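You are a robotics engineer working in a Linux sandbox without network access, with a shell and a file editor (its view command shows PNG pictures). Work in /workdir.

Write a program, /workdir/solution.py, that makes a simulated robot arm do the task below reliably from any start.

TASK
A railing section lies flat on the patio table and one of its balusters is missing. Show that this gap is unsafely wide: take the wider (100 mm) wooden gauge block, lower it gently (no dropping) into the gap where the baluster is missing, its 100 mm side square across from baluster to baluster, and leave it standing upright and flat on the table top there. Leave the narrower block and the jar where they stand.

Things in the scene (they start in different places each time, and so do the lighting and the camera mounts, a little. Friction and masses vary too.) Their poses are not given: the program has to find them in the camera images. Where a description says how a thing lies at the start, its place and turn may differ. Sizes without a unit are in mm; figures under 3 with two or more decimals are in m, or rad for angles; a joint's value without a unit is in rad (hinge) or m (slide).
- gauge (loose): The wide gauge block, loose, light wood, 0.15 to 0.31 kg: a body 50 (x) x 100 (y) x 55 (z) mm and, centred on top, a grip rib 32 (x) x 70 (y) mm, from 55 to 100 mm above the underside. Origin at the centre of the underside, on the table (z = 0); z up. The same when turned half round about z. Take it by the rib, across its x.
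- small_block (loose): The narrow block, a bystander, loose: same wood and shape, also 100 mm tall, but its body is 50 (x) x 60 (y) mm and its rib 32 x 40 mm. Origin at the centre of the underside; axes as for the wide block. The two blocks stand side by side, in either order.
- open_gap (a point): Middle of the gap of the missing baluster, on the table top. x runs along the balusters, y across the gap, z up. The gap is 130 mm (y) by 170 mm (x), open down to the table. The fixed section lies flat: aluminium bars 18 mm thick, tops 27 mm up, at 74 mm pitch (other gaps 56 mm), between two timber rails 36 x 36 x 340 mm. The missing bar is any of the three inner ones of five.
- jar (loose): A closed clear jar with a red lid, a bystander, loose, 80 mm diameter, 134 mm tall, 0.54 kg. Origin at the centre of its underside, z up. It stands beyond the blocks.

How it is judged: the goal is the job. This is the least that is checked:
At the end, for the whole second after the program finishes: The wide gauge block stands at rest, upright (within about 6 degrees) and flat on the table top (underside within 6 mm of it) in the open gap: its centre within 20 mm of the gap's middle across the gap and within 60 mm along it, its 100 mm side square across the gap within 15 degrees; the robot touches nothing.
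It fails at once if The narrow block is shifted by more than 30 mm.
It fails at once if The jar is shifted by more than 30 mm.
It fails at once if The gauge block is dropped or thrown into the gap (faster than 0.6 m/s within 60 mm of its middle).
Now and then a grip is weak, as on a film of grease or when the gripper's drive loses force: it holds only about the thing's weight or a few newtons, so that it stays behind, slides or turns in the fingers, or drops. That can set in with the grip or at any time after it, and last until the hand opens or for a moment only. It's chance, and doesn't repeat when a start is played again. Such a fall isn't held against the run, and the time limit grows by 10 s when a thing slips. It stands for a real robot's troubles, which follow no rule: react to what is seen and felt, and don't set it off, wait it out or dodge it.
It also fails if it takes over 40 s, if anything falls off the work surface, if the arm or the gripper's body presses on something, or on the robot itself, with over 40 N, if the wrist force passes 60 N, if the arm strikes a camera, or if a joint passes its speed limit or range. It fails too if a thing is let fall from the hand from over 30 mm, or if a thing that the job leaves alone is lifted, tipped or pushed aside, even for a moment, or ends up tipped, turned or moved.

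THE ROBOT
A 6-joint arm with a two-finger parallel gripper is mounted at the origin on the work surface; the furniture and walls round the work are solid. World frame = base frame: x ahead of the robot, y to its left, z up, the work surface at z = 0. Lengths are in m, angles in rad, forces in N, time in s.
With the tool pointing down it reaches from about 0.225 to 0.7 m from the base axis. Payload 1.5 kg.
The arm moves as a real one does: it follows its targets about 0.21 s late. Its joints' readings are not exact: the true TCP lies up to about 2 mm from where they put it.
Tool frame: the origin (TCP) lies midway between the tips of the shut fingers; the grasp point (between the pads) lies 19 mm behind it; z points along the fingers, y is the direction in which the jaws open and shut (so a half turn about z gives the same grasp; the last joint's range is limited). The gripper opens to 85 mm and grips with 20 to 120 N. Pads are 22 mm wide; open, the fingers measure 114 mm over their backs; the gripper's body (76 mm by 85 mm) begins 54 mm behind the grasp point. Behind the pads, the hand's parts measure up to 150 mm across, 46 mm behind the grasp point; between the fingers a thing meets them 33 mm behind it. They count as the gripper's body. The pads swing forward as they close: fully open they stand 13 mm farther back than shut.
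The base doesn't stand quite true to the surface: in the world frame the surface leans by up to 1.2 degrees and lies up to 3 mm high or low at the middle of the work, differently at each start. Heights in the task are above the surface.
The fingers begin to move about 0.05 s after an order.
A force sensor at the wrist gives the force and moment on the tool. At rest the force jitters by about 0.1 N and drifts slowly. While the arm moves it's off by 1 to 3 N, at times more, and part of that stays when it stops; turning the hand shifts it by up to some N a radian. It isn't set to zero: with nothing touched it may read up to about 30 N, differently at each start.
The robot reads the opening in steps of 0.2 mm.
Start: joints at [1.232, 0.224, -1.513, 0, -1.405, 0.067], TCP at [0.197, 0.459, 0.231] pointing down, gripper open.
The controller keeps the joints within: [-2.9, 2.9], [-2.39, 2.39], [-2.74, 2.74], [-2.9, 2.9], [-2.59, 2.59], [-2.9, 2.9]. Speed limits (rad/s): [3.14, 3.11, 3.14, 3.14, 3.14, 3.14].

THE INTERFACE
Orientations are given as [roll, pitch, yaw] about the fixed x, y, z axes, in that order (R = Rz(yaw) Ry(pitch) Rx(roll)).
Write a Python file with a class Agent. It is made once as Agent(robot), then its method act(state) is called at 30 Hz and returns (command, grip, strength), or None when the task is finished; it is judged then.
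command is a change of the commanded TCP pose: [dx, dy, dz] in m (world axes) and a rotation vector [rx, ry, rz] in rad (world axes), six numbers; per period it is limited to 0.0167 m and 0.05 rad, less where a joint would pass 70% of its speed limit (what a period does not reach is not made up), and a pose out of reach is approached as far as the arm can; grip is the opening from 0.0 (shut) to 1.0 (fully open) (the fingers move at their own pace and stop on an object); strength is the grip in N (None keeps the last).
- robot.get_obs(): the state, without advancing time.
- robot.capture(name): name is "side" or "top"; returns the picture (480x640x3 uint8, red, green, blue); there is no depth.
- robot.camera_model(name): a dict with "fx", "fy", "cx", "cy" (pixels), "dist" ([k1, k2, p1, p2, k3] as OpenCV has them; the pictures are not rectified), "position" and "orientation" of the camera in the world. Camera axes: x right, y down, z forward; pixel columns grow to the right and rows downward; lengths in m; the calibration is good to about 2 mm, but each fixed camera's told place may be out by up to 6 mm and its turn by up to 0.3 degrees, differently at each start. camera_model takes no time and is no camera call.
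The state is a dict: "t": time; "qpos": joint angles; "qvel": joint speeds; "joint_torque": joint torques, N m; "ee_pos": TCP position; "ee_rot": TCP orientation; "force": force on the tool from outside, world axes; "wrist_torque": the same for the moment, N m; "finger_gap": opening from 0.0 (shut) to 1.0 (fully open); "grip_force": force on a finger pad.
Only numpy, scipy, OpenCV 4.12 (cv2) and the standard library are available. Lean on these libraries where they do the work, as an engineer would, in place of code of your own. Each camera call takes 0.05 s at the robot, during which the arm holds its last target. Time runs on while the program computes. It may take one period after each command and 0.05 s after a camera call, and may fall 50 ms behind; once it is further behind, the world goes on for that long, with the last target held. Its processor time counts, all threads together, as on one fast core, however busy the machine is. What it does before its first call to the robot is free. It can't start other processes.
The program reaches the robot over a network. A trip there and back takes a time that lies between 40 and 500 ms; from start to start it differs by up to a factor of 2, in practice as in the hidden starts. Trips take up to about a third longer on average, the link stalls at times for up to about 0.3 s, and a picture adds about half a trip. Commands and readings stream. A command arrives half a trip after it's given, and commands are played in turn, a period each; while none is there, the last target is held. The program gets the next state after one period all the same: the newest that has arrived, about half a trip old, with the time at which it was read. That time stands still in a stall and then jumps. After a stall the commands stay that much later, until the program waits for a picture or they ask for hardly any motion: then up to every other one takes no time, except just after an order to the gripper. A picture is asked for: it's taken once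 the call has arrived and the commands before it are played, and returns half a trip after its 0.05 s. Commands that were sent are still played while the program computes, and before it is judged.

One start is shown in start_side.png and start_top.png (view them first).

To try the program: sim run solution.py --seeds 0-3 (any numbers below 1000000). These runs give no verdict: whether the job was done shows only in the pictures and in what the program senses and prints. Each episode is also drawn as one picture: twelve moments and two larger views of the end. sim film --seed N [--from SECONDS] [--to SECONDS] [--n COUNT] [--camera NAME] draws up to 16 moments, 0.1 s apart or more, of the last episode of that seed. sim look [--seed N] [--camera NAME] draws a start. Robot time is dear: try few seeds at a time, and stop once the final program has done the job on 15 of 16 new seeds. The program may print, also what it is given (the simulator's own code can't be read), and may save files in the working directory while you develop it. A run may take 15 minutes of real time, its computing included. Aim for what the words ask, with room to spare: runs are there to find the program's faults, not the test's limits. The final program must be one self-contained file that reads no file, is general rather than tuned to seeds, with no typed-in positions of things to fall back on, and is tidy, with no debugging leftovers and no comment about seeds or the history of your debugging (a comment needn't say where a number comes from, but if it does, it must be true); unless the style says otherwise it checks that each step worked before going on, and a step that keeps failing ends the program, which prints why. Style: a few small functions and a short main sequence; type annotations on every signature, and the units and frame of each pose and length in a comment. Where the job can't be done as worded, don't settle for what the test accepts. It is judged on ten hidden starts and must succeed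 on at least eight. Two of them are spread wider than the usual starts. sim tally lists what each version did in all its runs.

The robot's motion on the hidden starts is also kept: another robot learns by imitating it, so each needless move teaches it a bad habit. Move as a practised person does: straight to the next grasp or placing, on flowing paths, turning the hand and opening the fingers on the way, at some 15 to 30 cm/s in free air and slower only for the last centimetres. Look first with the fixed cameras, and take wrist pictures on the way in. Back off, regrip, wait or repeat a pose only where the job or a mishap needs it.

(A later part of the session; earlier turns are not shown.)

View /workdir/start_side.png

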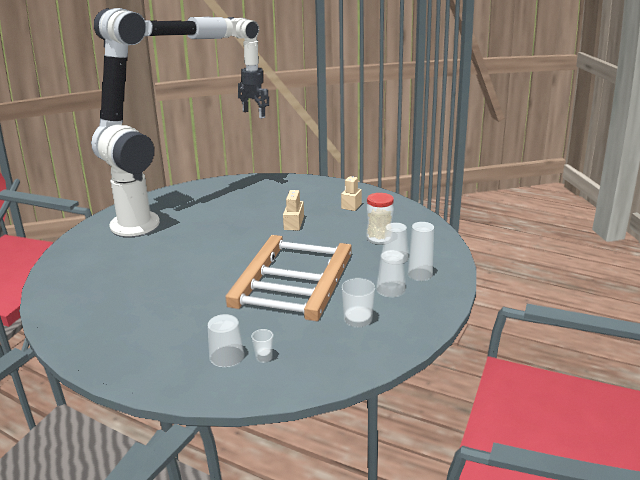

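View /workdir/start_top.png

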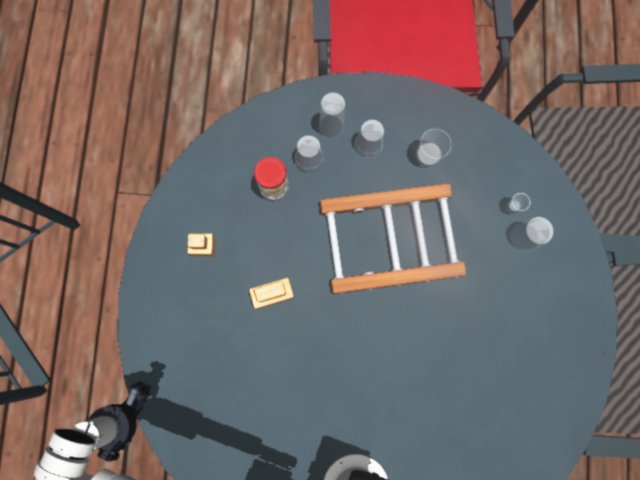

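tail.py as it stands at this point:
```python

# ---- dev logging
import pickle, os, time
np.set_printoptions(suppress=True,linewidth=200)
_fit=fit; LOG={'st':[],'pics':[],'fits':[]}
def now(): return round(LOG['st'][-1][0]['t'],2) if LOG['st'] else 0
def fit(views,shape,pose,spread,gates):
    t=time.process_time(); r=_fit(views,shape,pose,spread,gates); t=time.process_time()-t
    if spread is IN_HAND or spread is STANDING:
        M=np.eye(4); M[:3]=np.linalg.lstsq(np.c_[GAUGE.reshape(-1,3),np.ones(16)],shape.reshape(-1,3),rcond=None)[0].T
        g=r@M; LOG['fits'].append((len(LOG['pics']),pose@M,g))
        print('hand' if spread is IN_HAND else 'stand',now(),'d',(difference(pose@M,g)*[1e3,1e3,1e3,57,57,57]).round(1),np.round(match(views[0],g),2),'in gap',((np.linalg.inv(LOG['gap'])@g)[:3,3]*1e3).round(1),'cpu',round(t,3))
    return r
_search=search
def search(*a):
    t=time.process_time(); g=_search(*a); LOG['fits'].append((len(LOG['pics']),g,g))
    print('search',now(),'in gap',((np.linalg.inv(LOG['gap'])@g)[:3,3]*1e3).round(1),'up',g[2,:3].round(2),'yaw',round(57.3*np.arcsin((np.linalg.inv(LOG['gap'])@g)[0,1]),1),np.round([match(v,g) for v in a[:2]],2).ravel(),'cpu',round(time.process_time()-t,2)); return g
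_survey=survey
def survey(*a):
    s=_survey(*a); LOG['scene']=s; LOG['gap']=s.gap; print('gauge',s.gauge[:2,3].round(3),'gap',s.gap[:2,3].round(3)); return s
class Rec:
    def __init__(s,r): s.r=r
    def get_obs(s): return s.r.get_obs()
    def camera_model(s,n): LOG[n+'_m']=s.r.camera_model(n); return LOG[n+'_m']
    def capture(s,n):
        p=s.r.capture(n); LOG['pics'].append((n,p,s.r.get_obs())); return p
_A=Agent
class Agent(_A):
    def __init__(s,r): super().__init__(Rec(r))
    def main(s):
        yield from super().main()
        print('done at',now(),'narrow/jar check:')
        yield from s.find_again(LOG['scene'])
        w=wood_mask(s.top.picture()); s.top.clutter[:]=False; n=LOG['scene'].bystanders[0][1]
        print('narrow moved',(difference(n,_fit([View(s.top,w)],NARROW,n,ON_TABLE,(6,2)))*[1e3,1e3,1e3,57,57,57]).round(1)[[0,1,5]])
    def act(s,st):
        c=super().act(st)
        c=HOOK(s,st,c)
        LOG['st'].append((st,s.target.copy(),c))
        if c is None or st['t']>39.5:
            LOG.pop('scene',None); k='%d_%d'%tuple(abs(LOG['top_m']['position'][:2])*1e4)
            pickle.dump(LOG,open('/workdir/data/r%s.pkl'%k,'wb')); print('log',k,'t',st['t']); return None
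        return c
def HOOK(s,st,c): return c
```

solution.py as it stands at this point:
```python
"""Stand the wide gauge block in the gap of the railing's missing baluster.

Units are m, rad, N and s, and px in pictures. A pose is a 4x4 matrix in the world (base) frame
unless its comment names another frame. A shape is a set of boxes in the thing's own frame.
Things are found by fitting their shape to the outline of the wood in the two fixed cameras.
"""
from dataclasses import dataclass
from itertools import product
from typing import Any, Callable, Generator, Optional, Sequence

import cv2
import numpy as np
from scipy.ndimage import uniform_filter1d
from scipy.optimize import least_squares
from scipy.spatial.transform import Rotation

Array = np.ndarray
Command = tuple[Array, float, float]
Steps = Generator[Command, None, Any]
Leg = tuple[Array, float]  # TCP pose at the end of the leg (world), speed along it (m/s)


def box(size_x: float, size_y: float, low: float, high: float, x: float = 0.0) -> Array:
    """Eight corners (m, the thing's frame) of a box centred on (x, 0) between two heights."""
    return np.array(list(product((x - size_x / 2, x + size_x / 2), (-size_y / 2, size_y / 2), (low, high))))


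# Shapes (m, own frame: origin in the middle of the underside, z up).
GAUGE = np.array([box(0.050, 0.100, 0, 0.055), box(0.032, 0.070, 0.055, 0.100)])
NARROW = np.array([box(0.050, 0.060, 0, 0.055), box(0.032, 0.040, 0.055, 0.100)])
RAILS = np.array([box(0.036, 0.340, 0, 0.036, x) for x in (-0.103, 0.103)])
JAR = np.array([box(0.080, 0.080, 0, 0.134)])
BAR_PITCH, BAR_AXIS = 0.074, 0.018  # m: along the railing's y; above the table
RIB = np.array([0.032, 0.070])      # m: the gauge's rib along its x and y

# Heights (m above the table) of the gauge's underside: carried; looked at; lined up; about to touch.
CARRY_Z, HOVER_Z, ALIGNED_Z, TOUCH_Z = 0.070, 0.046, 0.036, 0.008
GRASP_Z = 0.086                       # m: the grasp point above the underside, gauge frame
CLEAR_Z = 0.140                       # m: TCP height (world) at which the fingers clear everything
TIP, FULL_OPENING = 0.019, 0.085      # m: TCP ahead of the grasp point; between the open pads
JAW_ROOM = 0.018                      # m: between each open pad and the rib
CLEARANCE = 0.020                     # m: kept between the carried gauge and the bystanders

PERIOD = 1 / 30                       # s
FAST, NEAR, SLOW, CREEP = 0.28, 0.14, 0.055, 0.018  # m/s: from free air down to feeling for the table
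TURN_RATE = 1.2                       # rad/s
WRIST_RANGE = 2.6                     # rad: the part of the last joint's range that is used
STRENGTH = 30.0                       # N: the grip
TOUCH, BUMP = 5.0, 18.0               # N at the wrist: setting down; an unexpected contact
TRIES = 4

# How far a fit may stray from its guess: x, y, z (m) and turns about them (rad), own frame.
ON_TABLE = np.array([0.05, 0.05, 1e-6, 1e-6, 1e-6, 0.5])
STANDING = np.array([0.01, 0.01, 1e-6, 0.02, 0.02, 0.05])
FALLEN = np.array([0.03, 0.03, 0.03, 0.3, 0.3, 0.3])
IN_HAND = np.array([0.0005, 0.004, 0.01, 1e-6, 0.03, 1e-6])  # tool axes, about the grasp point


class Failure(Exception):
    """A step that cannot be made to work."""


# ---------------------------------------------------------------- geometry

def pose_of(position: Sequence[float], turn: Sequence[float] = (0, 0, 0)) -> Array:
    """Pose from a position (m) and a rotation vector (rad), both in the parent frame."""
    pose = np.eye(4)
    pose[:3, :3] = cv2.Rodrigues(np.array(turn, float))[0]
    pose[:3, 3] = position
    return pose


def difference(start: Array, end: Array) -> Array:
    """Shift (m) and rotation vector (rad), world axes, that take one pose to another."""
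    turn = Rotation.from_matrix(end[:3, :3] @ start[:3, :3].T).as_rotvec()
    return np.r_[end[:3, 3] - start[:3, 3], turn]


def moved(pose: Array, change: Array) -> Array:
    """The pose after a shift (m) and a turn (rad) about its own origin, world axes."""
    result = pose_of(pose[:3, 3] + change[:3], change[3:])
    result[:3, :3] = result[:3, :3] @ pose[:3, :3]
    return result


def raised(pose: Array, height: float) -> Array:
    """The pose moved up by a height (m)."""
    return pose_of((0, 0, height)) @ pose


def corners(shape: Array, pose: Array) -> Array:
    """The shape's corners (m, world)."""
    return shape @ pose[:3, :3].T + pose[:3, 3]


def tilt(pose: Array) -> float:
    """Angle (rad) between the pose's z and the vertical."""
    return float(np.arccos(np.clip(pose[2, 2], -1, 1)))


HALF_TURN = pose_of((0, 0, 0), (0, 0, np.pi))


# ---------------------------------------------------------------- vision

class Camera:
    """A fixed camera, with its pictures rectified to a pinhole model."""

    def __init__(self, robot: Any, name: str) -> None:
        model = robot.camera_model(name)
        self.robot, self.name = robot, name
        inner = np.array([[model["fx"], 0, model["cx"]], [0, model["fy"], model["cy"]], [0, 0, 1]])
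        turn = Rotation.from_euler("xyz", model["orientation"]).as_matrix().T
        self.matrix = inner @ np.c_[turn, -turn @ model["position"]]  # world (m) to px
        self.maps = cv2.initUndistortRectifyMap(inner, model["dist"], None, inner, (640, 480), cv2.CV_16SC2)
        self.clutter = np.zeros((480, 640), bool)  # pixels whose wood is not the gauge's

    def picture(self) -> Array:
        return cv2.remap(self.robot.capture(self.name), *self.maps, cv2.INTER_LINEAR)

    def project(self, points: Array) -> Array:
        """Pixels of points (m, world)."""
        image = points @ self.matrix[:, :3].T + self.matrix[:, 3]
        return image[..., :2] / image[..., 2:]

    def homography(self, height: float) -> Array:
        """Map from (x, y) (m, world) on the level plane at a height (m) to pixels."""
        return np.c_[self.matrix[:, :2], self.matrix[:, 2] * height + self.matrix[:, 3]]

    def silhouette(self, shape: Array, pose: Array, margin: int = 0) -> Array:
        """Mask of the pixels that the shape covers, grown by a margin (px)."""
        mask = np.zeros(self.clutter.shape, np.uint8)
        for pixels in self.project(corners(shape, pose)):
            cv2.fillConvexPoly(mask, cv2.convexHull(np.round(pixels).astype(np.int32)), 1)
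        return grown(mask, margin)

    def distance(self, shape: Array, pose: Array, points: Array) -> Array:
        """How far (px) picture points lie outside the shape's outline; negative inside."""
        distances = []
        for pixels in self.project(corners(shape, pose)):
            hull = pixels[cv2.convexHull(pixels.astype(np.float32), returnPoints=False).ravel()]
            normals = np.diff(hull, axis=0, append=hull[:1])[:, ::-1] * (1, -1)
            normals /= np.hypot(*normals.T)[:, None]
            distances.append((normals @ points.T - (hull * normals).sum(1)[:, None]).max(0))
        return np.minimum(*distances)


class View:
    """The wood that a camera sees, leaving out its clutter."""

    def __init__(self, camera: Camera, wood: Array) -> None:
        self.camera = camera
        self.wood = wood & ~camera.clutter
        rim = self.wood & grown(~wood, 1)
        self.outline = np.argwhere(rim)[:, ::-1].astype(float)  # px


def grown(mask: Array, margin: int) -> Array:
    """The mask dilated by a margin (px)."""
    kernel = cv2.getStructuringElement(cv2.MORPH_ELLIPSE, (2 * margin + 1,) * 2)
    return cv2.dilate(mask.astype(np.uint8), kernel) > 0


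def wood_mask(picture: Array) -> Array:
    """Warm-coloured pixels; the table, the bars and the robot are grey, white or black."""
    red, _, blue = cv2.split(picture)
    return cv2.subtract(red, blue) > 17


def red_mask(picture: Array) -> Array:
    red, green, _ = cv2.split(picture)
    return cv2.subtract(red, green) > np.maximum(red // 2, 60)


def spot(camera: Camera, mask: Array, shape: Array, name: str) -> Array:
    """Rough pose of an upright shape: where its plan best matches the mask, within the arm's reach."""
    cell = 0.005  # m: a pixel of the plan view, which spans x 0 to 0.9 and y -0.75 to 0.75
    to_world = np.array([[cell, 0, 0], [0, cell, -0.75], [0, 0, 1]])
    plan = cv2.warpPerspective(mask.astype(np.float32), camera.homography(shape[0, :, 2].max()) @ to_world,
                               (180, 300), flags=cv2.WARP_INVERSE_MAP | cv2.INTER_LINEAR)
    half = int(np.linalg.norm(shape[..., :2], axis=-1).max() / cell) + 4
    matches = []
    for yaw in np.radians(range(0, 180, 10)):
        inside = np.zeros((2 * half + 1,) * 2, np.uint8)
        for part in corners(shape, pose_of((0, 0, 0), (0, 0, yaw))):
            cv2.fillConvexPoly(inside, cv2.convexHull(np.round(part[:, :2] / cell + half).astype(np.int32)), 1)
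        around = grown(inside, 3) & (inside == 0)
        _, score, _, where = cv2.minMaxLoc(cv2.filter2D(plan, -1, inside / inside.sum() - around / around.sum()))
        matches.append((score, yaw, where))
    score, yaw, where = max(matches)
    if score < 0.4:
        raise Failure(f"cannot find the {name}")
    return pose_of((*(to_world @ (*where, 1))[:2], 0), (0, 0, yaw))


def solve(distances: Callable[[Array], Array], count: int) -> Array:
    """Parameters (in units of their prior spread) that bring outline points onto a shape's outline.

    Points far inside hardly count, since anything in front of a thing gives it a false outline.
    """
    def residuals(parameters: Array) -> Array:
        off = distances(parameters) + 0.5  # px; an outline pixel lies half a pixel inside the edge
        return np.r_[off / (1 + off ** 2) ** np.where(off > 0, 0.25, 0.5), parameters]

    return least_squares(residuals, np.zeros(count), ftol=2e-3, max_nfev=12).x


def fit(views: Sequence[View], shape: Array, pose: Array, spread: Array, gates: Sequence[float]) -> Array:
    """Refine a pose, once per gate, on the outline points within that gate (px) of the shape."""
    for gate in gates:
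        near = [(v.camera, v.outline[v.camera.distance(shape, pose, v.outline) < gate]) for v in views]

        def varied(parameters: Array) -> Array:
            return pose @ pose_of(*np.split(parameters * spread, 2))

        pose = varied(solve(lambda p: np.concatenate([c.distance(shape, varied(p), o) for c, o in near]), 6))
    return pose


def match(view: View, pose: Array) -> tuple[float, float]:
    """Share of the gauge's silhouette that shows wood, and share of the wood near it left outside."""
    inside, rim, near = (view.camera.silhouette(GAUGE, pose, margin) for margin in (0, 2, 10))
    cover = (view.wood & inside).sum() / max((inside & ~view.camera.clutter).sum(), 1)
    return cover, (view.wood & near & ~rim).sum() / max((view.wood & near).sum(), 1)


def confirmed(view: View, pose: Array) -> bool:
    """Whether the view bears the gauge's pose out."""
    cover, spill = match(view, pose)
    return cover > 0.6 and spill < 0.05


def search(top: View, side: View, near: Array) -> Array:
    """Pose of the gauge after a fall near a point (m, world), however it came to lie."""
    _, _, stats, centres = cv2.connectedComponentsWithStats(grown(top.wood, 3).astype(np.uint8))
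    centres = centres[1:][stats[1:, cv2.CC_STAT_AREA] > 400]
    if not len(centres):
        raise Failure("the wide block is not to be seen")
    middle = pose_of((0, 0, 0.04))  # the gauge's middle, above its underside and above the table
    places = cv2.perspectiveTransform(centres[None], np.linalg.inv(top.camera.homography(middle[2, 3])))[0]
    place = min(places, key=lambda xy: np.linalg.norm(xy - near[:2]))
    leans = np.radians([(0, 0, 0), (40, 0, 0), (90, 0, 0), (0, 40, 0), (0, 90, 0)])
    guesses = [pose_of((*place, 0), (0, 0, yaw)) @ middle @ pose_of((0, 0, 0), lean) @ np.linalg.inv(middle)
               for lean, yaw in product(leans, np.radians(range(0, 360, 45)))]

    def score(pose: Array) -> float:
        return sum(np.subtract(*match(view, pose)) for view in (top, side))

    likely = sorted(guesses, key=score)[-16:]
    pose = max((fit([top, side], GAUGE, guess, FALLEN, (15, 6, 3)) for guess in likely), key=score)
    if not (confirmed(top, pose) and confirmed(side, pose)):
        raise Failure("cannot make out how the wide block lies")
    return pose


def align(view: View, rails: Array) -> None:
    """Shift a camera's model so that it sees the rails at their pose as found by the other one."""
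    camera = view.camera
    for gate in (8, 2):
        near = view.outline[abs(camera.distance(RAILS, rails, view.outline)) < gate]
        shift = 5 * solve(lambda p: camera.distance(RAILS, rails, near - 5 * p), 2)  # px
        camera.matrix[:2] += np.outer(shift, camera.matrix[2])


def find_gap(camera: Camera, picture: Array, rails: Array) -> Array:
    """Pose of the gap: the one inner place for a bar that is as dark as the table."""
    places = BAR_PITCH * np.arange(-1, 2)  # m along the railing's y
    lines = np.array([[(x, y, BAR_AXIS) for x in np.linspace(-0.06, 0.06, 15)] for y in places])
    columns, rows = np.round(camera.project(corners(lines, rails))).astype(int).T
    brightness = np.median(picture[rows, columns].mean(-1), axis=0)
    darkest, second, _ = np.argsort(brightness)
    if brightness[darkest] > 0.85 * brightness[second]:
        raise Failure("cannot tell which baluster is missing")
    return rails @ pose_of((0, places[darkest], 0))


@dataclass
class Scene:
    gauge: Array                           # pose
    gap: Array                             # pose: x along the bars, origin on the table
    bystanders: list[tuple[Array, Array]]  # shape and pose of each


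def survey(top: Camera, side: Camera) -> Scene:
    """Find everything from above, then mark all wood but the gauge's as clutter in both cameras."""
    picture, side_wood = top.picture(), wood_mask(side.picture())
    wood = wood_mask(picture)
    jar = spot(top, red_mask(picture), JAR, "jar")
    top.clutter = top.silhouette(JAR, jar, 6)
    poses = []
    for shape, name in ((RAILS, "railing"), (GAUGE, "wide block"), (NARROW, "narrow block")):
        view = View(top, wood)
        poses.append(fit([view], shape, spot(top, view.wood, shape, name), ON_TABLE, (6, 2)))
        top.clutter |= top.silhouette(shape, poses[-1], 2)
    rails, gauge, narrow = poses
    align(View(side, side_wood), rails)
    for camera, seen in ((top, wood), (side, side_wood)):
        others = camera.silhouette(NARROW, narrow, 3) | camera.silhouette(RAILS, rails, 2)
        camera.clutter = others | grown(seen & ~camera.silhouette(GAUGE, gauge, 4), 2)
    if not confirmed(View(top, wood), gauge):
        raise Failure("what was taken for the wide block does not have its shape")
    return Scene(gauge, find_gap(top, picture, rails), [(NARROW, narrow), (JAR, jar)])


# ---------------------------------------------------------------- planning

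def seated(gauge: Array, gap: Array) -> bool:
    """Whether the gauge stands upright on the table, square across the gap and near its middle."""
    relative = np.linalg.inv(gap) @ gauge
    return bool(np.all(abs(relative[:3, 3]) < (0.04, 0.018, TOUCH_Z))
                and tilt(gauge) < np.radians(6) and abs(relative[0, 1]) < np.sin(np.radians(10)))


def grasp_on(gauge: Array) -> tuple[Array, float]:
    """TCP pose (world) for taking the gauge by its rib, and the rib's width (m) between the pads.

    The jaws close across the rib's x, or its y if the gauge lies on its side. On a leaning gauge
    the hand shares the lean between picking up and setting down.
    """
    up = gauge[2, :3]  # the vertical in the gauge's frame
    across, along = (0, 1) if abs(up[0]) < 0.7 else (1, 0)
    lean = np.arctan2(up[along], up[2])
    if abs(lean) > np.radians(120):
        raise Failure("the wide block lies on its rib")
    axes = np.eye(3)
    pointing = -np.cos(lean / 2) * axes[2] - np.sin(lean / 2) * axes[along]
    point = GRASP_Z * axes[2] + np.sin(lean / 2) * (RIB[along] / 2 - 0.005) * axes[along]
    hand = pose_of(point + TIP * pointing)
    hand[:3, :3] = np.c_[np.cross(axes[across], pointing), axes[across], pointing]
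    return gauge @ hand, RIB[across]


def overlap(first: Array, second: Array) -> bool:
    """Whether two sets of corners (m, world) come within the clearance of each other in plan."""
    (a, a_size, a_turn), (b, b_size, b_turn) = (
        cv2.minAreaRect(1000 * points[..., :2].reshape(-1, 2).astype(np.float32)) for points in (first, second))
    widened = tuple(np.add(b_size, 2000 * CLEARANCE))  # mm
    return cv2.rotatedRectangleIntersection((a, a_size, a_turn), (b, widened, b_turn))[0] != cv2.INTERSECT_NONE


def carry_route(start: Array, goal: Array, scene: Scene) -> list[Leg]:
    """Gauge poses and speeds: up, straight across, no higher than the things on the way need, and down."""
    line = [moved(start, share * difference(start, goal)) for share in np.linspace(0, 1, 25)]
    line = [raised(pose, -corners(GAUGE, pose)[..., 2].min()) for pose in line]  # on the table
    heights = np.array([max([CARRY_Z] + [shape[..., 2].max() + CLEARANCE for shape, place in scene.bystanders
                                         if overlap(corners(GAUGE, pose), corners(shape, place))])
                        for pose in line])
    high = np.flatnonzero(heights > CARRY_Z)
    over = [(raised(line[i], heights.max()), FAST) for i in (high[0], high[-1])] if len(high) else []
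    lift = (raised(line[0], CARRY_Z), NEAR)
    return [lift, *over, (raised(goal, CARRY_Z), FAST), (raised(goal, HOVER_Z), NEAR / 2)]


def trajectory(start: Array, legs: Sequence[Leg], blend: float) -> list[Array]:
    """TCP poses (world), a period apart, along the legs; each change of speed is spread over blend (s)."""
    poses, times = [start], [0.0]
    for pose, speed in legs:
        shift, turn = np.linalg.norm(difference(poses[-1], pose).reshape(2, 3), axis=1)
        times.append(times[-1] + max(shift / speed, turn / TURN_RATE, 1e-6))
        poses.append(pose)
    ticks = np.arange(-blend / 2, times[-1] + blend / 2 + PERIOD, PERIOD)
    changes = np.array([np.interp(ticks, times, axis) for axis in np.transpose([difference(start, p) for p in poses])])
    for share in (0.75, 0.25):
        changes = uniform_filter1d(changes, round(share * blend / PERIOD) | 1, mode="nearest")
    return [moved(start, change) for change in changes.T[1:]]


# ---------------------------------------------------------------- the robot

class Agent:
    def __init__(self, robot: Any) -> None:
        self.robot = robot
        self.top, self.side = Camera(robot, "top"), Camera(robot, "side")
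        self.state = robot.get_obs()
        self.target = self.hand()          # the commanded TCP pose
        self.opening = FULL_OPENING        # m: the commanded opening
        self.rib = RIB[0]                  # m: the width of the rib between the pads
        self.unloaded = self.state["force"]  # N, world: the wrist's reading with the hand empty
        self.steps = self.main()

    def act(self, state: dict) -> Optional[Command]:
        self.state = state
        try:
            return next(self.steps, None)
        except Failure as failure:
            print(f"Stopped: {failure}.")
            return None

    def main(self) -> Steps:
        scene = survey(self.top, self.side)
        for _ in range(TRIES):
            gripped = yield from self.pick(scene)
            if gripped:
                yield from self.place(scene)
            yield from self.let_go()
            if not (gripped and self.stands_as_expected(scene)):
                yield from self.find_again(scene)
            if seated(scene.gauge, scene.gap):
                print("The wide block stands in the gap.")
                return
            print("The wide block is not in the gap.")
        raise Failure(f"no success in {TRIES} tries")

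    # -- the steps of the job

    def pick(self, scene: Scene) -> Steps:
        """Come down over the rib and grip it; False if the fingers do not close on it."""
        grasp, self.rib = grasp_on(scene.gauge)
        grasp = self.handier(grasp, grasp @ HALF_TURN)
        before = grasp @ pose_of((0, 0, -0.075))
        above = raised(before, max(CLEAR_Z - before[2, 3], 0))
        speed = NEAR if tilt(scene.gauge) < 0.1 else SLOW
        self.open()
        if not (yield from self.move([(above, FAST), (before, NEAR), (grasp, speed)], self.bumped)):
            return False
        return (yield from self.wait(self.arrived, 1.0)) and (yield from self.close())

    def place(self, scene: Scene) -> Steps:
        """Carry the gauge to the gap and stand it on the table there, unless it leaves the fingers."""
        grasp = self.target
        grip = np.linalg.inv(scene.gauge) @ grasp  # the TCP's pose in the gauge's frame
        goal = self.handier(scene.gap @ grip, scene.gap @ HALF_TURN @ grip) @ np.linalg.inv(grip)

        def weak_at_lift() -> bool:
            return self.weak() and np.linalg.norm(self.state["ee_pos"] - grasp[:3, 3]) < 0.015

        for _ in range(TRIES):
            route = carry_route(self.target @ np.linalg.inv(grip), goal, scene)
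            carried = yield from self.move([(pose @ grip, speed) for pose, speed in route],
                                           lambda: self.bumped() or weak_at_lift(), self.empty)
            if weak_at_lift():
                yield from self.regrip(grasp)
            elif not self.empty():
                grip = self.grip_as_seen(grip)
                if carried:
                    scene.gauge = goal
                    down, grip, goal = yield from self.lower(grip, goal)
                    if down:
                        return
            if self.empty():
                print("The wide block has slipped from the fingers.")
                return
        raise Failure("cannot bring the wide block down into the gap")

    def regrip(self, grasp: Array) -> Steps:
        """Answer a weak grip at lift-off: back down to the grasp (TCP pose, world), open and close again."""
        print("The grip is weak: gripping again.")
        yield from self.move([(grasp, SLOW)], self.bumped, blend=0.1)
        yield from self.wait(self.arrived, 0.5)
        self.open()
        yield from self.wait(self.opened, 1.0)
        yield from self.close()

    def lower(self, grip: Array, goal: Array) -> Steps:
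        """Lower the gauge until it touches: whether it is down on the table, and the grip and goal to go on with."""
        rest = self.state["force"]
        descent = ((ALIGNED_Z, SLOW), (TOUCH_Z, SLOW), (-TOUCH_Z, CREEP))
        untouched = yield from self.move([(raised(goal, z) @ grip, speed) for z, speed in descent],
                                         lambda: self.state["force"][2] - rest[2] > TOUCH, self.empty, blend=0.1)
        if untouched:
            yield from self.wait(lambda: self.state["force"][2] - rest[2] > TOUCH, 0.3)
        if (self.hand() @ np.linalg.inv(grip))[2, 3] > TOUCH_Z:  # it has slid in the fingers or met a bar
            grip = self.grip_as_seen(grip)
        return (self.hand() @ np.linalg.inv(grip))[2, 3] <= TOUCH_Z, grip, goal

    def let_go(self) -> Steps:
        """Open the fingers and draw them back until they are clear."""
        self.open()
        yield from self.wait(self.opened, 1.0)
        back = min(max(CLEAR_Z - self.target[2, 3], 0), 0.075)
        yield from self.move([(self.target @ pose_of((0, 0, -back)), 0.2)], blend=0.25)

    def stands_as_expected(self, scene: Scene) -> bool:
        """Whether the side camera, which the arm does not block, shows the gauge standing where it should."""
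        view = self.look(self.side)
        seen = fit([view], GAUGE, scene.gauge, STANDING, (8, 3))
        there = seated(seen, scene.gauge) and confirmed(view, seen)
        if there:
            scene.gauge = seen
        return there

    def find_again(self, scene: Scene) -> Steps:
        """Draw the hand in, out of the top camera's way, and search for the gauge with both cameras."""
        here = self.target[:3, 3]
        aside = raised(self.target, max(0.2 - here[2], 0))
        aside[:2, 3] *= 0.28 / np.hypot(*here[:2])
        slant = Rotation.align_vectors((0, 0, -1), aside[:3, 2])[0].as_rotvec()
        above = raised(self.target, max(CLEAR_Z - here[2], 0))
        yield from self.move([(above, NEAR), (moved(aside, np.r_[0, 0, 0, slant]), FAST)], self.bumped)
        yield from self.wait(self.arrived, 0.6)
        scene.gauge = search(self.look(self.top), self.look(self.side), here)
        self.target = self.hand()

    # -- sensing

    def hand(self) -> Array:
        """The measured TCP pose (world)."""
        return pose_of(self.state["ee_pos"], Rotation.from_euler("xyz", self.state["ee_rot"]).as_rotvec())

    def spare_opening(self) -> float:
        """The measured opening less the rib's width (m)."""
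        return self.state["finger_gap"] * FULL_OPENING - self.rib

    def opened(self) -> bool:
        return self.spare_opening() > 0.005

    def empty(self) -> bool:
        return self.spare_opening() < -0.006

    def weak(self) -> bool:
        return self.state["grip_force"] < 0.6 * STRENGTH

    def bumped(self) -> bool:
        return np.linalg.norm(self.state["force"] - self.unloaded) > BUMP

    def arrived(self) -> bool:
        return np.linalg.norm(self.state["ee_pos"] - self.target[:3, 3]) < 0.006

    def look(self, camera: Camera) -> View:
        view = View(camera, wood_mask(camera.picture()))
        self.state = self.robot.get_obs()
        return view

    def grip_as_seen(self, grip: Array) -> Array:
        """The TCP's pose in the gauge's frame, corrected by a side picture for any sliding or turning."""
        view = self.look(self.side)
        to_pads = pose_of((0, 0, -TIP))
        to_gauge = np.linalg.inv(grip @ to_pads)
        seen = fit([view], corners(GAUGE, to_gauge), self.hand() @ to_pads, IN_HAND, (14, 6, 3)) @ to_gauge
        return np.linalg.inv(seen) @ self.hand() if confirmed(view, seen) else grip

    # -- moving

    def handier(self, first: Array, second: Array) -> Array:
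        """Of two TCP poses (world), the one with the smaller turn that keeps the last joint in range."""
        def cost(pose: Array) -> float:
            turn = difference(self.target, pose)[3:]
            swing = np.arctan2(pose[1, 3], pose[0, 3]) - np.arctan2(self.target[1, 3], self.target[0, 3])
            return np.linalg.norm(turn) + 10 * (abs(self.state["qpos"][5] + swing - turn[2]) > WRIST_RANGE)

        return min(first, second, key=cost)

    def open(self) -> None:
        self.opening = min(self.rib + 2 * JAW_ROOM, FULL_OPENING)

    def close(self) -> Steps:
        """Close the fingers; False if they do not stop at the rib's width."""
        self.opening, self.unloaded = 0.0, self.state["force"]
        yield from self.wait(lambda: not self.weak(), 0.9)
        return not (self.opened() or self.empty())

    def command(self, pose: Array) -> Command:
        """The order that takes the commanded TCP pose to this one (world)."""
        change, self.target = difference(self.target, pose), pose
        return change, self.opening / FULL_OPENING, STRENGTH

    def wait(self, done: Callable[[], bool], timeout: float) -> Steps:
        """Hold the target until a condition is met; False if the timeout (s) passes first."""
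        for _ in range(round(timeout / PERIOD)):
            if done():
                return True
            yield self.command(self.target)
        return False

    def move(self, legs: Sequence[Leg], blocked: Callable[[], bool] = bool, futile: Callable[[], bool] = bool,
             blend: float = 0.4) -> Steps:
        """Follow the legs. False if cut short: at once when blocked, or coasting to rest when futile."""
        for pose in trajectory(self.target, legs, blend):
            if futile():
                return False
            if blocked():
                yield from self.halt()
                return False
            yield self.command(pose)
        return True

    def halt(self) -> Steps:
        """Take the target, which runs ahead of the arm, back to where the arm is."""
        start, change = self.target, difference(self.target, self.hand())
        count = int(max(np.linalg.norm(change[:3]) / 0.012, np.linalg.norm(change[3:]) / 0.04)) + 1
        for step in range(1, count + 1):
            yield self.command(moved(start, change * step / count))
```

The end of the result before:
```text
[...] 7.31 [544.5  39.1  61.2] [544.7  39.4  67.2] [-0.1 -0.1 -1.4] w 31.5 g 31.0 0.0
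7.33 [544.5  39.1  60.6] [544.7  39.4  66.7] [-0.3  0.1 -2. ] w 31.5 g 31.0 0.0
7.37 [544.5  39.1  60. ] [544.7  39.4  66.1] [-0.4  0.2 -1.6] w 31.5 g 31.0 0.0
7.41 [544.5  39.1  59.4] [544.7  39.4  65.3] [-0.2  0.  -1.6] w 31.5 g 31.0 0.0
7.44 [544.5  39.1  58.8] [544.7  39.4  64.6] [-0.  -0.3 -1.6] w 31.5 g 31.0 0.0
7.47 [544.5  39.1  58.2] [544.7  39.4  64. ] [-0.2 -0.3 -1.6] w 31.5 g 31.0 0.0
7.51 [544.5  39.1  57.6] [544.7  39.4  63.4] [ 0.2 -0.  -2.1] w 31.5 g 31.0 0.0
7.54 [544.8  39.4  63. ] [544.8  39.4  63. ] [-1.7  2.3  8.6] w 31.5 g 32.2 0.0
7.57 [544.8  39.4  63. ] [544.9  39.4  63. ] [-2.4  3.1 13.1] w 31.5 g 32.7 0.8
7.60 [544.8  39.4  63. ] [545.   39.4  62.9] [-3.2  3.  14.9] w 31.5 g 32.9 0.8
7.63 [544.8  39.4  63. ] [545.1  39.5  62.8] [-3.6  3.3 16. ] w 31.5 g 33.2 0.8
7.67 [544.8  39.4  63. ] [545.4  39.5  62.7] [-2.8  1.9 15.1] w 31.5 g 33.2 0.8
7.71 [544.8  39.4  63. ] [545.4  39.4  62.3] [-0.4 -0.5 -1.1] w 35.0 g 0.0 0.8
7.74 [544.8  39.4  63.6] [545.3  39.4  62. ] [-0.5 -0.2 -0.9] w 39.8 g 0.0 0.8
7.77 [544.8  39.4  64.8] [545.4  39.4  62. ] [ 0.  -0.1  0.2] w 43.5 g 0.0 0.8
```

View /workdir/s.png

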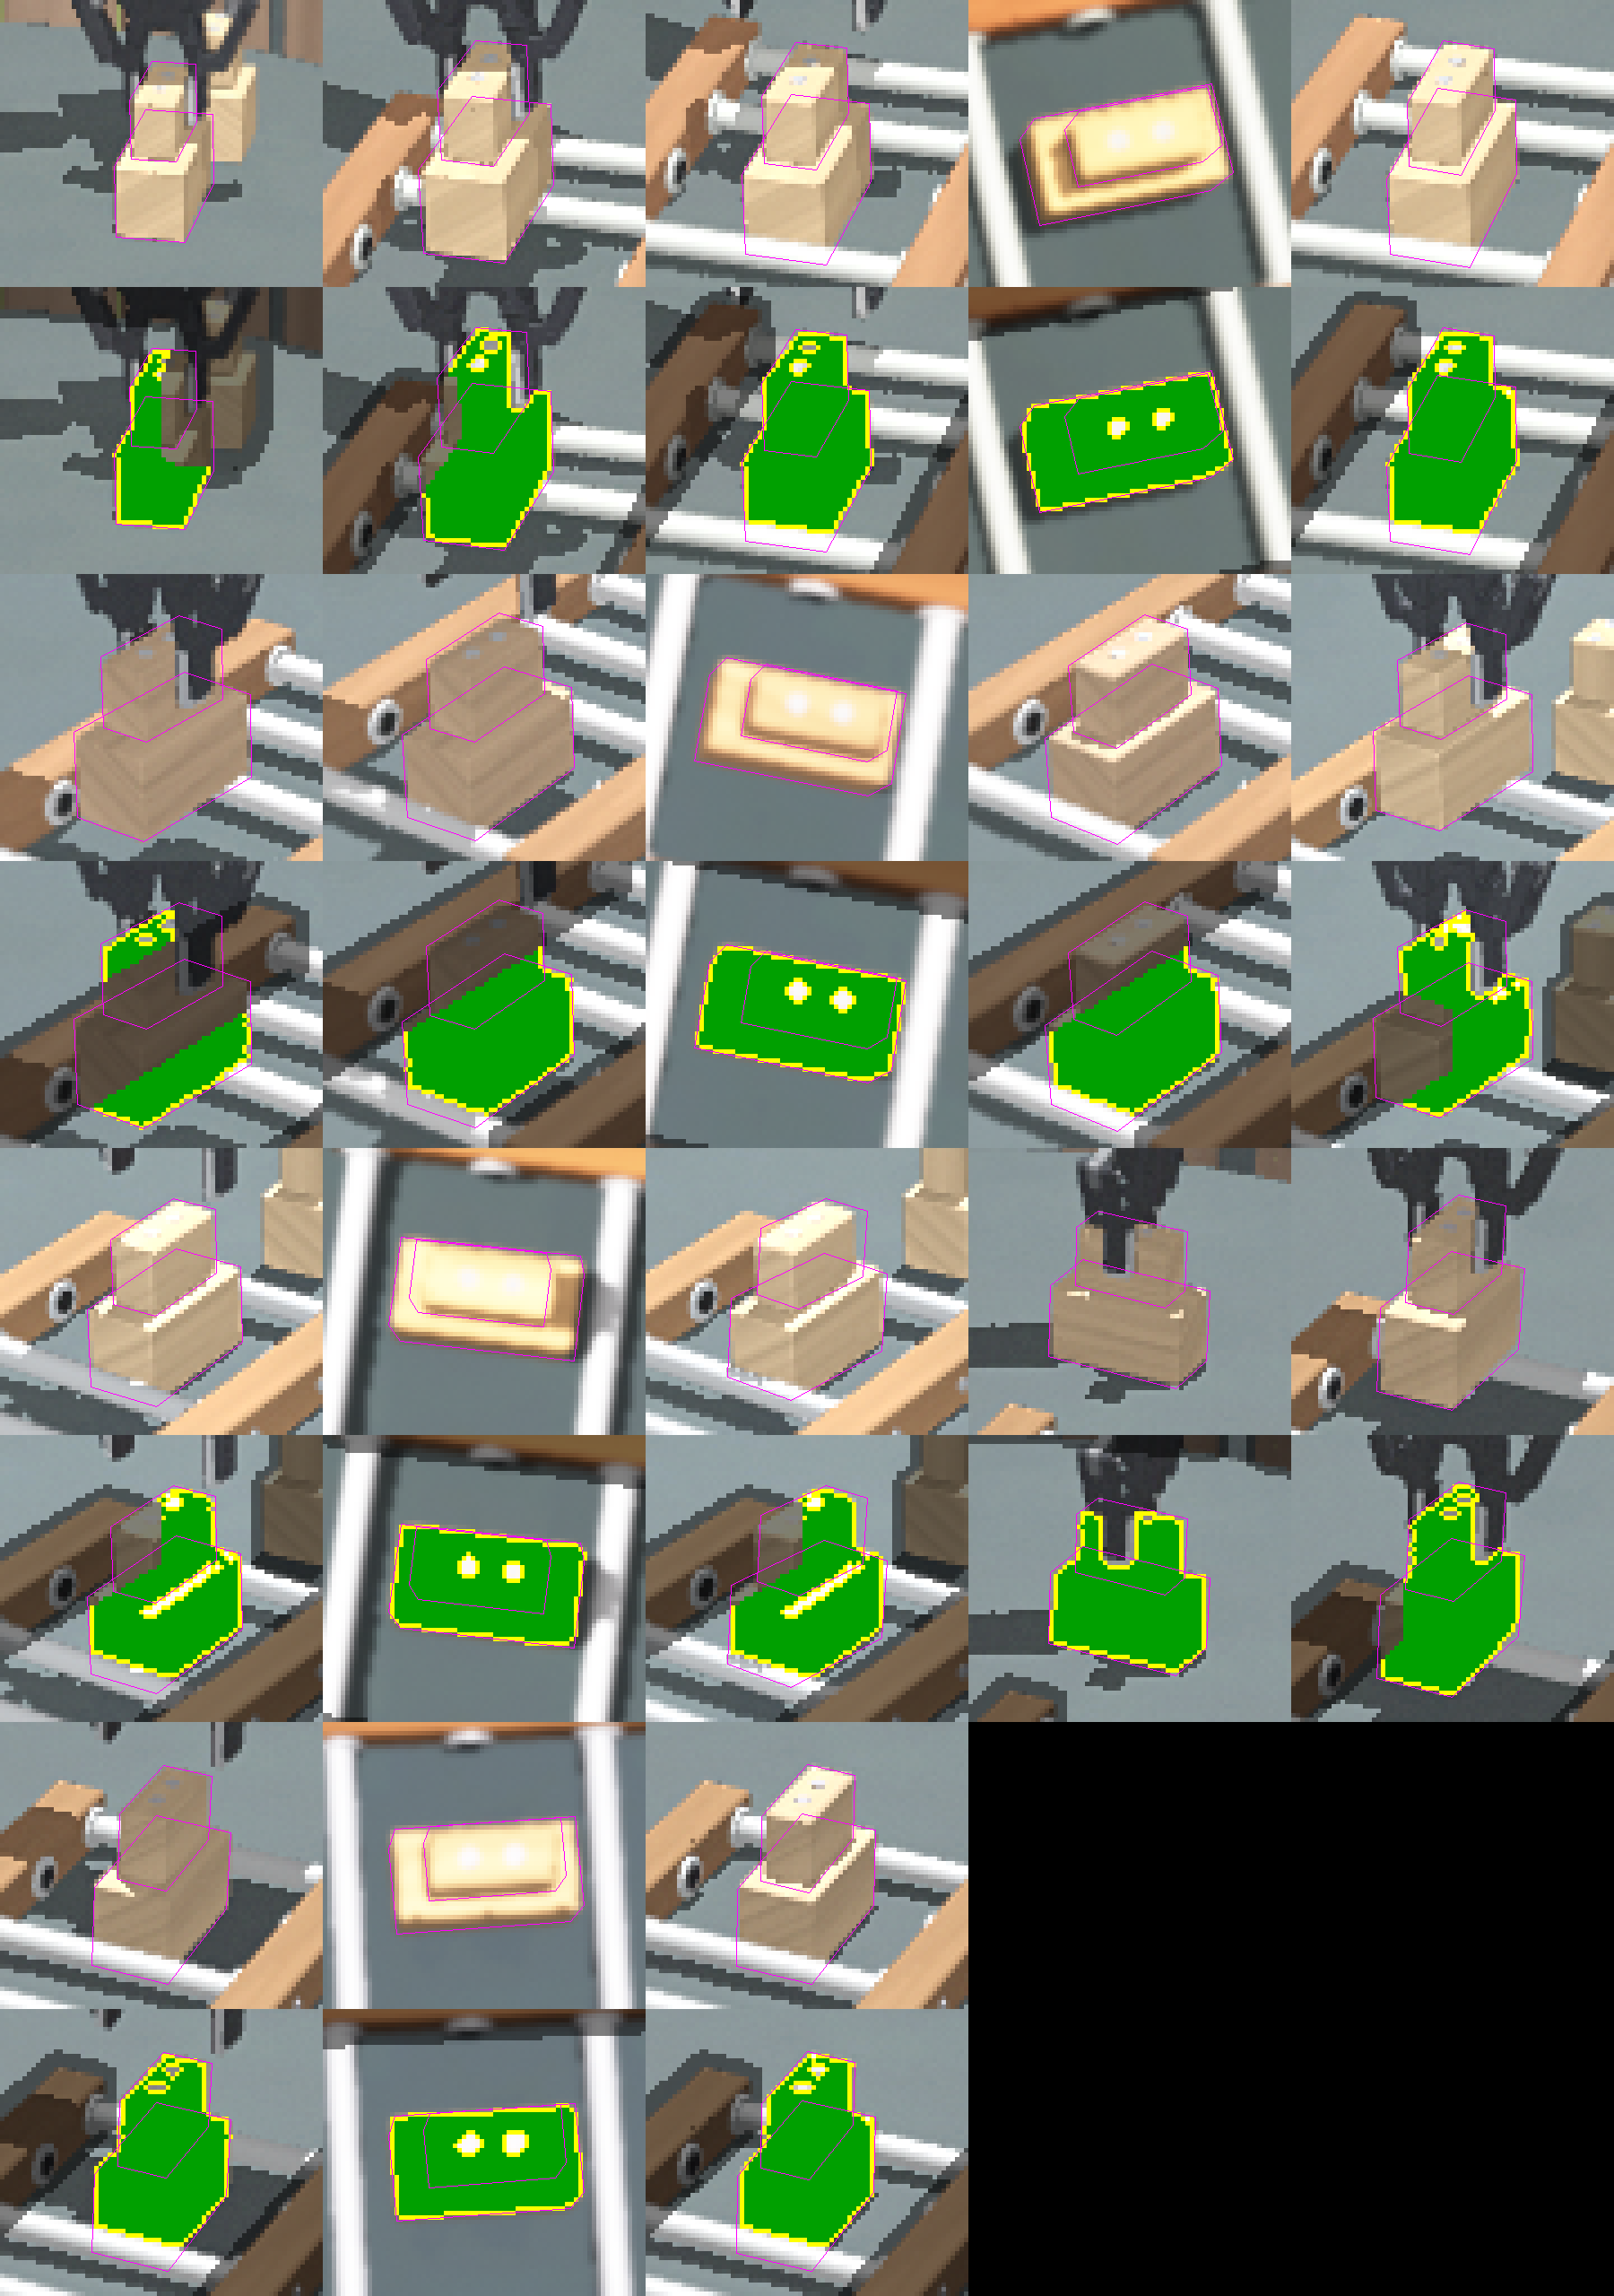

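```bash
cd /workdir; cat > ed.py <<'E'
s=open('solution.py').read()
def rep(a,b):
    global s
    assert s.count(a)==1,a
    s=s.replace(a,b)
def cut(a,b,new):
    global s
    i=s.index(a); j=s.index(b,i) if b else len(s)
    s=s[:i]+new+s[j:]
def save(): open('solution.py','w').write(s)
E
python3 - <<'E'
from ed import *
rep("0.28, 0.14, 0.055, 0.018","0.28, 0.14, 0.07, 0.02")
rep("TOUCH, BUMP = 5.0, 18.0 ","TOUCH, BUMP = 6.0, 18.0 ")
rep("GRASP_Z = 0.086 ","DOWN_Z = 0.013                        # m: a touch below this height is the table, not a bar\nGRASP_Z = 0.086 ")
rep("TRIES = 4\n","LEVEL = np.radians(6)                 # rad: a smaller tilt is within what the cameras can tell\nTRIES = 4\n")
rep("IN_HAND = np.array([0.0005, 0.004, 0.01, 1e-6, 0.03, 1e-6])  # tool axes, about the grasp point",
"SLID = np.array([0.0005, 0.004, 0.01, 1e-6, 1e-6, 1e-6])    # tool axes, at the grasp point\nTURNED = np.array([0.0005, 0.004, 0.01, 1e-6, 0.05, 1e-6])  # likewise")
rep('''        raise Failure("cannot make out how the wide block lies")
''','''        raise Failure("cannot make out how the wide block lies")
    if tilt(pose) < 1.5 * LEVEL and pose[2, 3] < DOWN_Z:
        standing = pose_of((*pose[:2, 3], 0), (0, 0, np.arctan2(pose[1, 0], pose[0, 0])))
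        return fit([top], GAUGE, standing, ON_TABLE, (6, 2))
''')
cut("def seated","def grasp_on",'''def stands_at(gauge: Array, place: Array, along: float) -> bool:
    """Whether the gauge stands upright on the table, square to a place and near it (along: m on its x)."""
    relative = np.linalg.inv(place) @ gauge
    return bool(np.all(abs(relative[:3, 3]) < (along, 0.018, DOWN_Z))
                and tilt(gauge) < LEVEL and abs(relative[0, 1]) < np.sin(np.radians(10)))


''')
rep("if seated(scene.gauge, scene.gap):","if stands_at(scene.gauge, scene.gap, along=0.04):")
rep("self.stands_as_expected(scene)):","self.seen_standing(scene.gauge)):")
rep("tilt(scene.gauge) < 0.1","tilt(scene.gauge) < LEVEL")
cut("        def weak_at_lift","    def let_go",'''        def lifting_off() -> bool:
            return np.linalg.norm(self.state["ee_pos"] - grasp[:3, 3]) < 0.015

        def trouble() -> bool:
            if lifting_off():  # the closed pads still press the gauge down, so only a pull counts
                return self.weak() or self.load()[2] < -BUMP
            return self.bumped()

        for _ in range(TRIES):
            route = carry_route(self.target @ np.linalg.inv(grip), goal, scene)
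            carried = yield from self.move([(pose @ grip, speed) for pose, speed in route], trouble, self.empty)
            if not carried and self.weak() and lifting_off():
                yield from self.regrip(grasp)
            elif not self.empty():
                grip = self.grip_as_seen(grip)
                if carried:
                    scene.gauge = goal
                    if (yield from self.lower(grip, goal)):
                        return
                    goal = goal @ pose_of((0, self.away_from_bar(goal), 0))
            if self.empty():
                print("The wide block has slipped from the fingers.")
                return
        raise Failure("cannot bring the wide block down into the gap")

    def regrip(self, grasp: Array) -> Steps:
        """Answer a weak grip at lift-off: back down to the grasp (TCP pose, world), open and close again."""
        print("The grip is weak: gripping again.")
        yield from self.move([(grasp, SLOW)], self.bumped, blend=0.1)
        self.open()
        yield from self.wait(lambda: self.spare_opening() > JAW_ROOM / 2, 1.0)
        yield from self.move([(grasp, SLOW)], self.bumped, blend=0.1)
        yield from self.wait(self.arrived, 0.5)
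        yield from self.close()

    def lower(self, grip: Array, goal: Array) -> Steps:
        """Lower the gauge over its goal (world) until it touches; False if that is not on the table."""
        def touched() -> bool:
            return self.load()[2] > TOUCH

        def down(held: Array) -> bool:
            return (self.hand() @ np.linalg.inv(held))[2, 3] < DOWN_Z

        self.tare()
        descent = ((ALIGNED_Z, SLOW), (TOUCH_Z, SLOW), (-DOWN_Z, CREEP))
        yield from self.move([(raised(goal, z) @ grip, speed) for z, speed in descent], touched, self.empty, blend=0.1)
        return down(grip) or down(self.grip_as_seen(grip))

    def away_from_bar(self, goal: Array) -> float:
        """Step (m, along the goal's y) away from the bar that the gauge's end has come down on."""
        force, moment = self.load() @ goal[:3, :3], (self.state["wrist_torque"] - self.rest["wrist_torque"]) @ goal[:3, :3]
        print("bar", force.round(1), moment.round(2))
        return -0.012 * np.sign(moment[0])

''')
cut("    def stands_as_expected","    def find_again","")
rep("        self.unloaded = self.state[\"force\"]  # N, world: the wrist's reading with the hand empty\n","        self.rest = self.state             # the state whose wrist readings count as zero\n")
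rep('''    def bumped(self) -> bool:
        return np.linalg.norm(self.state["force"] - self.unloaded) > BUMP
''','''    def tare(self) -> None:
        self.rest = self.state

    def load(self) -> Array:
        """The force (N, world) on the tool since the last tare."""
        return self.state["force"] - self.rest["force"]

    def bumped(self) -> bool:
        return np.linalg.norm(self.load()) > BUMP
''')
rep('''        self.opening, self.unloaded = 0.0, self.state["force"]
''','''        self.opening = 0.0
        self.tare()
''')
cut("    def grip_as_seen","    # -- moving",'''    def grip_as_seen(self, grip: Array) -> Array:
        """The TCP's pose in the gauge's frame, corrected by a side picture for any sliding or turning."""
        view = self.look(self.side)
        back = pose_of((0, 0, -TIP))
        pads, held = self.hand() @ back, np.linalg.inv(grip @ back)  # world; the gauge in the pads' frame
        seen = fit([view], corners(GAUGE, held), pads, TURNED, (14, 6, 3))
        if np.linalg.norm(difference(pads, seen)[3:]) < LEVEL:
            seen = fit([view], corners(GAUGE, held), pads, SLID, (14, 6, 3))
        return np.linalg.inv(seen @ held) @ self.hand() if confirmed(view, seen @ held) else grip

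    def seen_standing(self, place: Array) -> bool:
        """Whether the side camera, which the arm does not block, shows the gauge standing at a pose (world)."""
        view = self.look(self.side)
        seen = fit([view], GAUGE, place, STANDING, (8, 3))
        return stands_at(seen, place, along=0.012) and confirmed(view, seen)

''')
save()
t=open('tail.py').read()
t=t.replace("spread is IN_HAND or","spread is SLID or spread is TURNED or").replace("'hand' if spread is IN_HAND else 'stand'","'slid' if spread is SLID else 'turned' if spread is TURNED else 'stand'")
open('tail.py','w').write(t)
E
cat > inj_bar.py <<'E'
_g=grasp_on; _cr=carry_route
def grasp_on(g):
    h,w=_g(g); return h,w
_place=_A.place
def place(s,scene):
    off=[0.019,-0.019,0.024,-0.026][int(abs(LOG['top_m']['position'][0])*1e4)%4]
    if not hasattr(s,'inj'):
        s.inj=1; print('inject',off,'goal-y sign'); true=scene.gap; scene.gap=true@pose_of((0,off,0))
        yield from _place(s,scene); scene.gap=true
    else: yield from _place(s,scene)
_A.place=place
E
cat solution.py tail.py inj_bar.py > dev.py; sim run dev.py --seeds 4-7
```

```text
seed 4: ran (10.47 s, 0.21 s of it while the program computed)
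  peaks (forces smoothed over 0.04 s; joint_speed as a share of its limit): {'wrist_N': 27.62, 'joint_speed': 0.22}
  printed:
    gauge [0.587 0.143] gap [ 0.516 -0.122]
    inject -0.019 goal-y sign
    turned 5.83 d [-6.3  0.1  1.4 -0.7  0.1 -0. ] [0.68 0.  ] in gap [  5.6 -19.2  52.3] cpu 0.01
    slid 5.83 d [-6.9  1.3  0.9 -0.   0.   0. ] [0.68 0.  ] in gap [  6.3 -20.3  51.8] cpu 0.008
    turned 6.76 d [-2.  -0.4 -1.8 -0.5  0.1 -0. ] [0.91 0.  ] in gap [ -0.9 -15.4  22.2] cpu 0.005
    slid 6.76 d [-2.2  0.4 -2.  -0.   0.   0. ] [0.91 0.  ] in gap [ -0.6 -16.2  22. ] cpu 0.008
    bar [-1.4  7.   2.8] [ 1.77  0.35 -0.1 ]
    turned 7.98 d [-1.5 -0.9 -2.1 -0.9  0.2 -0. ] [0.73 0.  ] in gap [  0.6 -30.5  47.8] cpu 0.004
    slid 7.98 d [-1.8  0.5 -2.7 -0.   0.   0. ] [0.74 0.  ] in gap [  1.2 -31.8  47.3] cpu 0.004
    turned 8.68 d [ 0.6  7.2  0.1  4.5 -0.8  0. ] [0.87 0.  ] in gap [ -3.5 -36.4  23.3] cpu 0.007
    slid 8.68 d [ 3.1 -0.4  2.7  0.  -0.   0. ] [0.86 0.  ] in gap [ -7.3 -29.3  25.9] cpu 0.004
    bar [-2.5  4.3 24.9] [ 0.18  0.25 -0.02]
    turned 8.72 d [ 1.  10.1 -0.8  6.4 -1.1  0.1] [0.88 0.  ] in gap [ -3.5 -39.3  22.4] cpu 0.009
    turned 8.88 d [-0.   0.2 -0.3  0.1 -0.   0. ] [0.87 0.  ] in gap [ -3.4 -39.5  22.1] cpu 0.004
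    slid 8.88 d [-0.   0.1 -0.3 -0.  -0.   0. ] [0.87 0.  ] in gap [ -3.5 -39.4  22.2] cpu 0.004
    Stopped: cannot bring the wide block down into the gap.
    log 3913_939 t 9.0333
seed 5: ran (15.96 s, 0.83 s of it while the program computed)
  peaks (forces smoothed over 0.04 s; joint_speed as a share of its limit): {'wrist_N': 17.7, 'joint_speed': 0.37}
  printed:
    gauge [0.478 0.315] gap [ 0.65 -0.21]
    inject 0.024 goal-y sign
    turned 6.73 d [-4.3 -1.7  9.  -1.5  0.1 -0. ] [0.82 0.  ] in gap [ 3.5 25.4 60.6] cpu 0.01
    slid 6.73 d [-4.8  0.6  8.7  0.   0.   0. ] [0.81 0.  ] in gap [ 4.2 23.2 60.4] cpu 0.008
    turned 7.71 d [-0.6 -6.7 -0.7 -5.1  0.5 -0. ] [0.88 0.  ] in gap [-2.5 31.6 20.3] cpu 0.006
    slid 7.71 d [-2.1  0.2 -2.1 -0.   0.  -0. ] [0.89 0.  ] in gap [-0.3 24.8 18.9] cpu 0.004
    bar [-0.7 -1.8 14.6] [0.01 0.11 0.04]
    turned 8.94 d [-1.5 -8.4 -1.  -6.4  0.6 -0. ] [0.9 0. ] in gap [-0.3 20.5 51.8] cpu 0.008
    stand 11.27 d [ 4.5 -2.1  0.  -0.3 -0.3  3.4] [0.85 0.  ] in gap [-4.7 13.7  0. ] cpu 0.005
    The wide block stands in the gap.
    done at 11.27 narrow/jar check:
    search 13.61 in gap [-2.6 11.9  0. ] up [ 0. -0.  1.] yaw 1.3 [0.89 0.   0.84 0.  ] cpu 0.56
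    narrow moved [-0.   0.   0.5]
    log 3506_662 t 13.6333
seed 6: ran (18.62 s, 0.8 s of it while the program computed)
  peaks (forces smoothed over 0.04 s; joint_speed as a share of its limit): {'wrist_N': 20.49, 'joint_speed': 0.28}
  printed:
    gauge [0.465 0.368] gap [0.515 0.04 ]
    inject 0.019 goal-y sign
    turned 5.71 d [-0.8 -4.5  1.4 -3.1  0.1 -0. ] [0.77 0.  ] in gap [-0.4 15.6 50.6] cpu 0.007
    slid 5.71 d [-2.6  0.3  0.1 -0.   0.   0. ] [0.76 0.  ] in gap [-2.5 20.3 49.4] cpu 0.008
    stand 8.07 d [ 2.9 -6.2  0.  -0.7 -0.   2.2] [0.91 0.  ] in gap [ 3.2 13.   0. ] cpu 0.005
    The wide block is not in the gap.
    The grip is weak: gripping again.
    turned 12.1 d [-1.2 -4.4  1.1 -3.   0.1 -0. ] [0.77 0.  ] in gap [-0.6 -4.  50.1] cpu 0.007
    slid 12.1 d [-4.3  0.3 -0.8 -0.   0.   0. ] [0.76 0.  ] in gap [-4.   0.6 48.2] cpu 0.012
    stand 14.34 d [ 6.5 -9.9 -0.   0.4  0.2  2.6] [0.84 0.  ] in gap [ 7.  -9.6 -0. ] cpu 0.006
    The wide block stands in the gap.
    done at 14.34 narrow/jar check:
    search 16.19 in gap [ 5.9 -4.3 -0. ] up [-0.  0.  1.] yaw -0.3 [0.96 0.   0.82 0.  ] cpu 0.52
    narrow moved [ 0.   0.  -0.1]
    log 3772_660 t 16.2333
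seed 7: ran (11.69 s, 0.2 s of it while the program computed)
  peaks (forces smoothed over 0.04 s; joint_speed as a share of its limit): {'wrist_N': 29.76, 'joint_speed': 0.48}
  printed:
    gauge [0.584 0.158] gap [ 0.482 -0.003]
    inject 0.019 goal-y sign
    The grip is weak: gripping again.
    turned 7.11 d [ 0.3 -2.5  5.8 -1.7  0.2 -0. ] [0.73 0.  ] in gap [-1.9 21.  56.8] cpu 0.007
    slid 7.11 d [-0.6  0.2  5.  -0.   0.   0. ] [0.73 0.  ] in gap [-0.8 18.4 56. ] cpu 0.004
    turned 7.99 d [-0.6  4.  -2.3  2.7 -0.3 -0. ] [0.7 0. ] in gap [ 0.9 12.4 14.4] cpu 0.004
    slid 7.99 d [ 1.3 -0.  -0.1  0.   0.   0. ] [0.71 0.  ] in gap [-1.3 16.2 16.6] cpu 0.004
    bar [ 1.4 -5.3 -0.5] [-1.37 -0.19 -0.14]
    turned 9.23 d [ 0.8  0.9  0.5  0.6 -0.1  0. ] [0.73 0.  ] in gap [-1.2 29.5 50.2] cpu 0.005
    slid 9.23 d [1.1 0.  0.8 0.  0.  0. ] [0.73 0.  ] in gap [-1.6 30.3 50.6] cpu 0.004
    turned 10.03 d [-3.5 -5.4 -1.5 -4.2  0.4 -0. ] [0.75 0.  ] in gap [-2.  36.1 22.4] cpu 0.008
    slid 10.03 d [-4.7  0.6 -2.6 -0.   0.   0. ] [0.75 0.  ] in gap [-0.1 30.3 21.3] cpu 0.008
    bar [-1.4 -3.5 21.8] [-0.03  0.45  0.04]
    turned 10.06 d [-2.3 -7.7 -2.  -5.6  0.6 -0. ] [0.73 0.  ] in gap [-1.8 38.5 22. ] cpu 0.011
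    slid 10.06 d [-3.4  0.4 -2.9 -0.   0.  -0. ] [0.73 0.  ] in gap [ 0.1 30.6 21.2] cpu 0.008
    Stopped: cannot bring the wide block down into the gap.
    log 3624_784 t 10.2333
seed 4 drawn, picture: /workdir/pics/film_17_4.png
seed 5 drawn, picture: /workdir/pics/film_17_5.png
seed 6 drawn, picture: /workdir/pics/film_17_6.png
seed 7 drawn, picture: /workdir/pics/film_17_7.png
4 run
```

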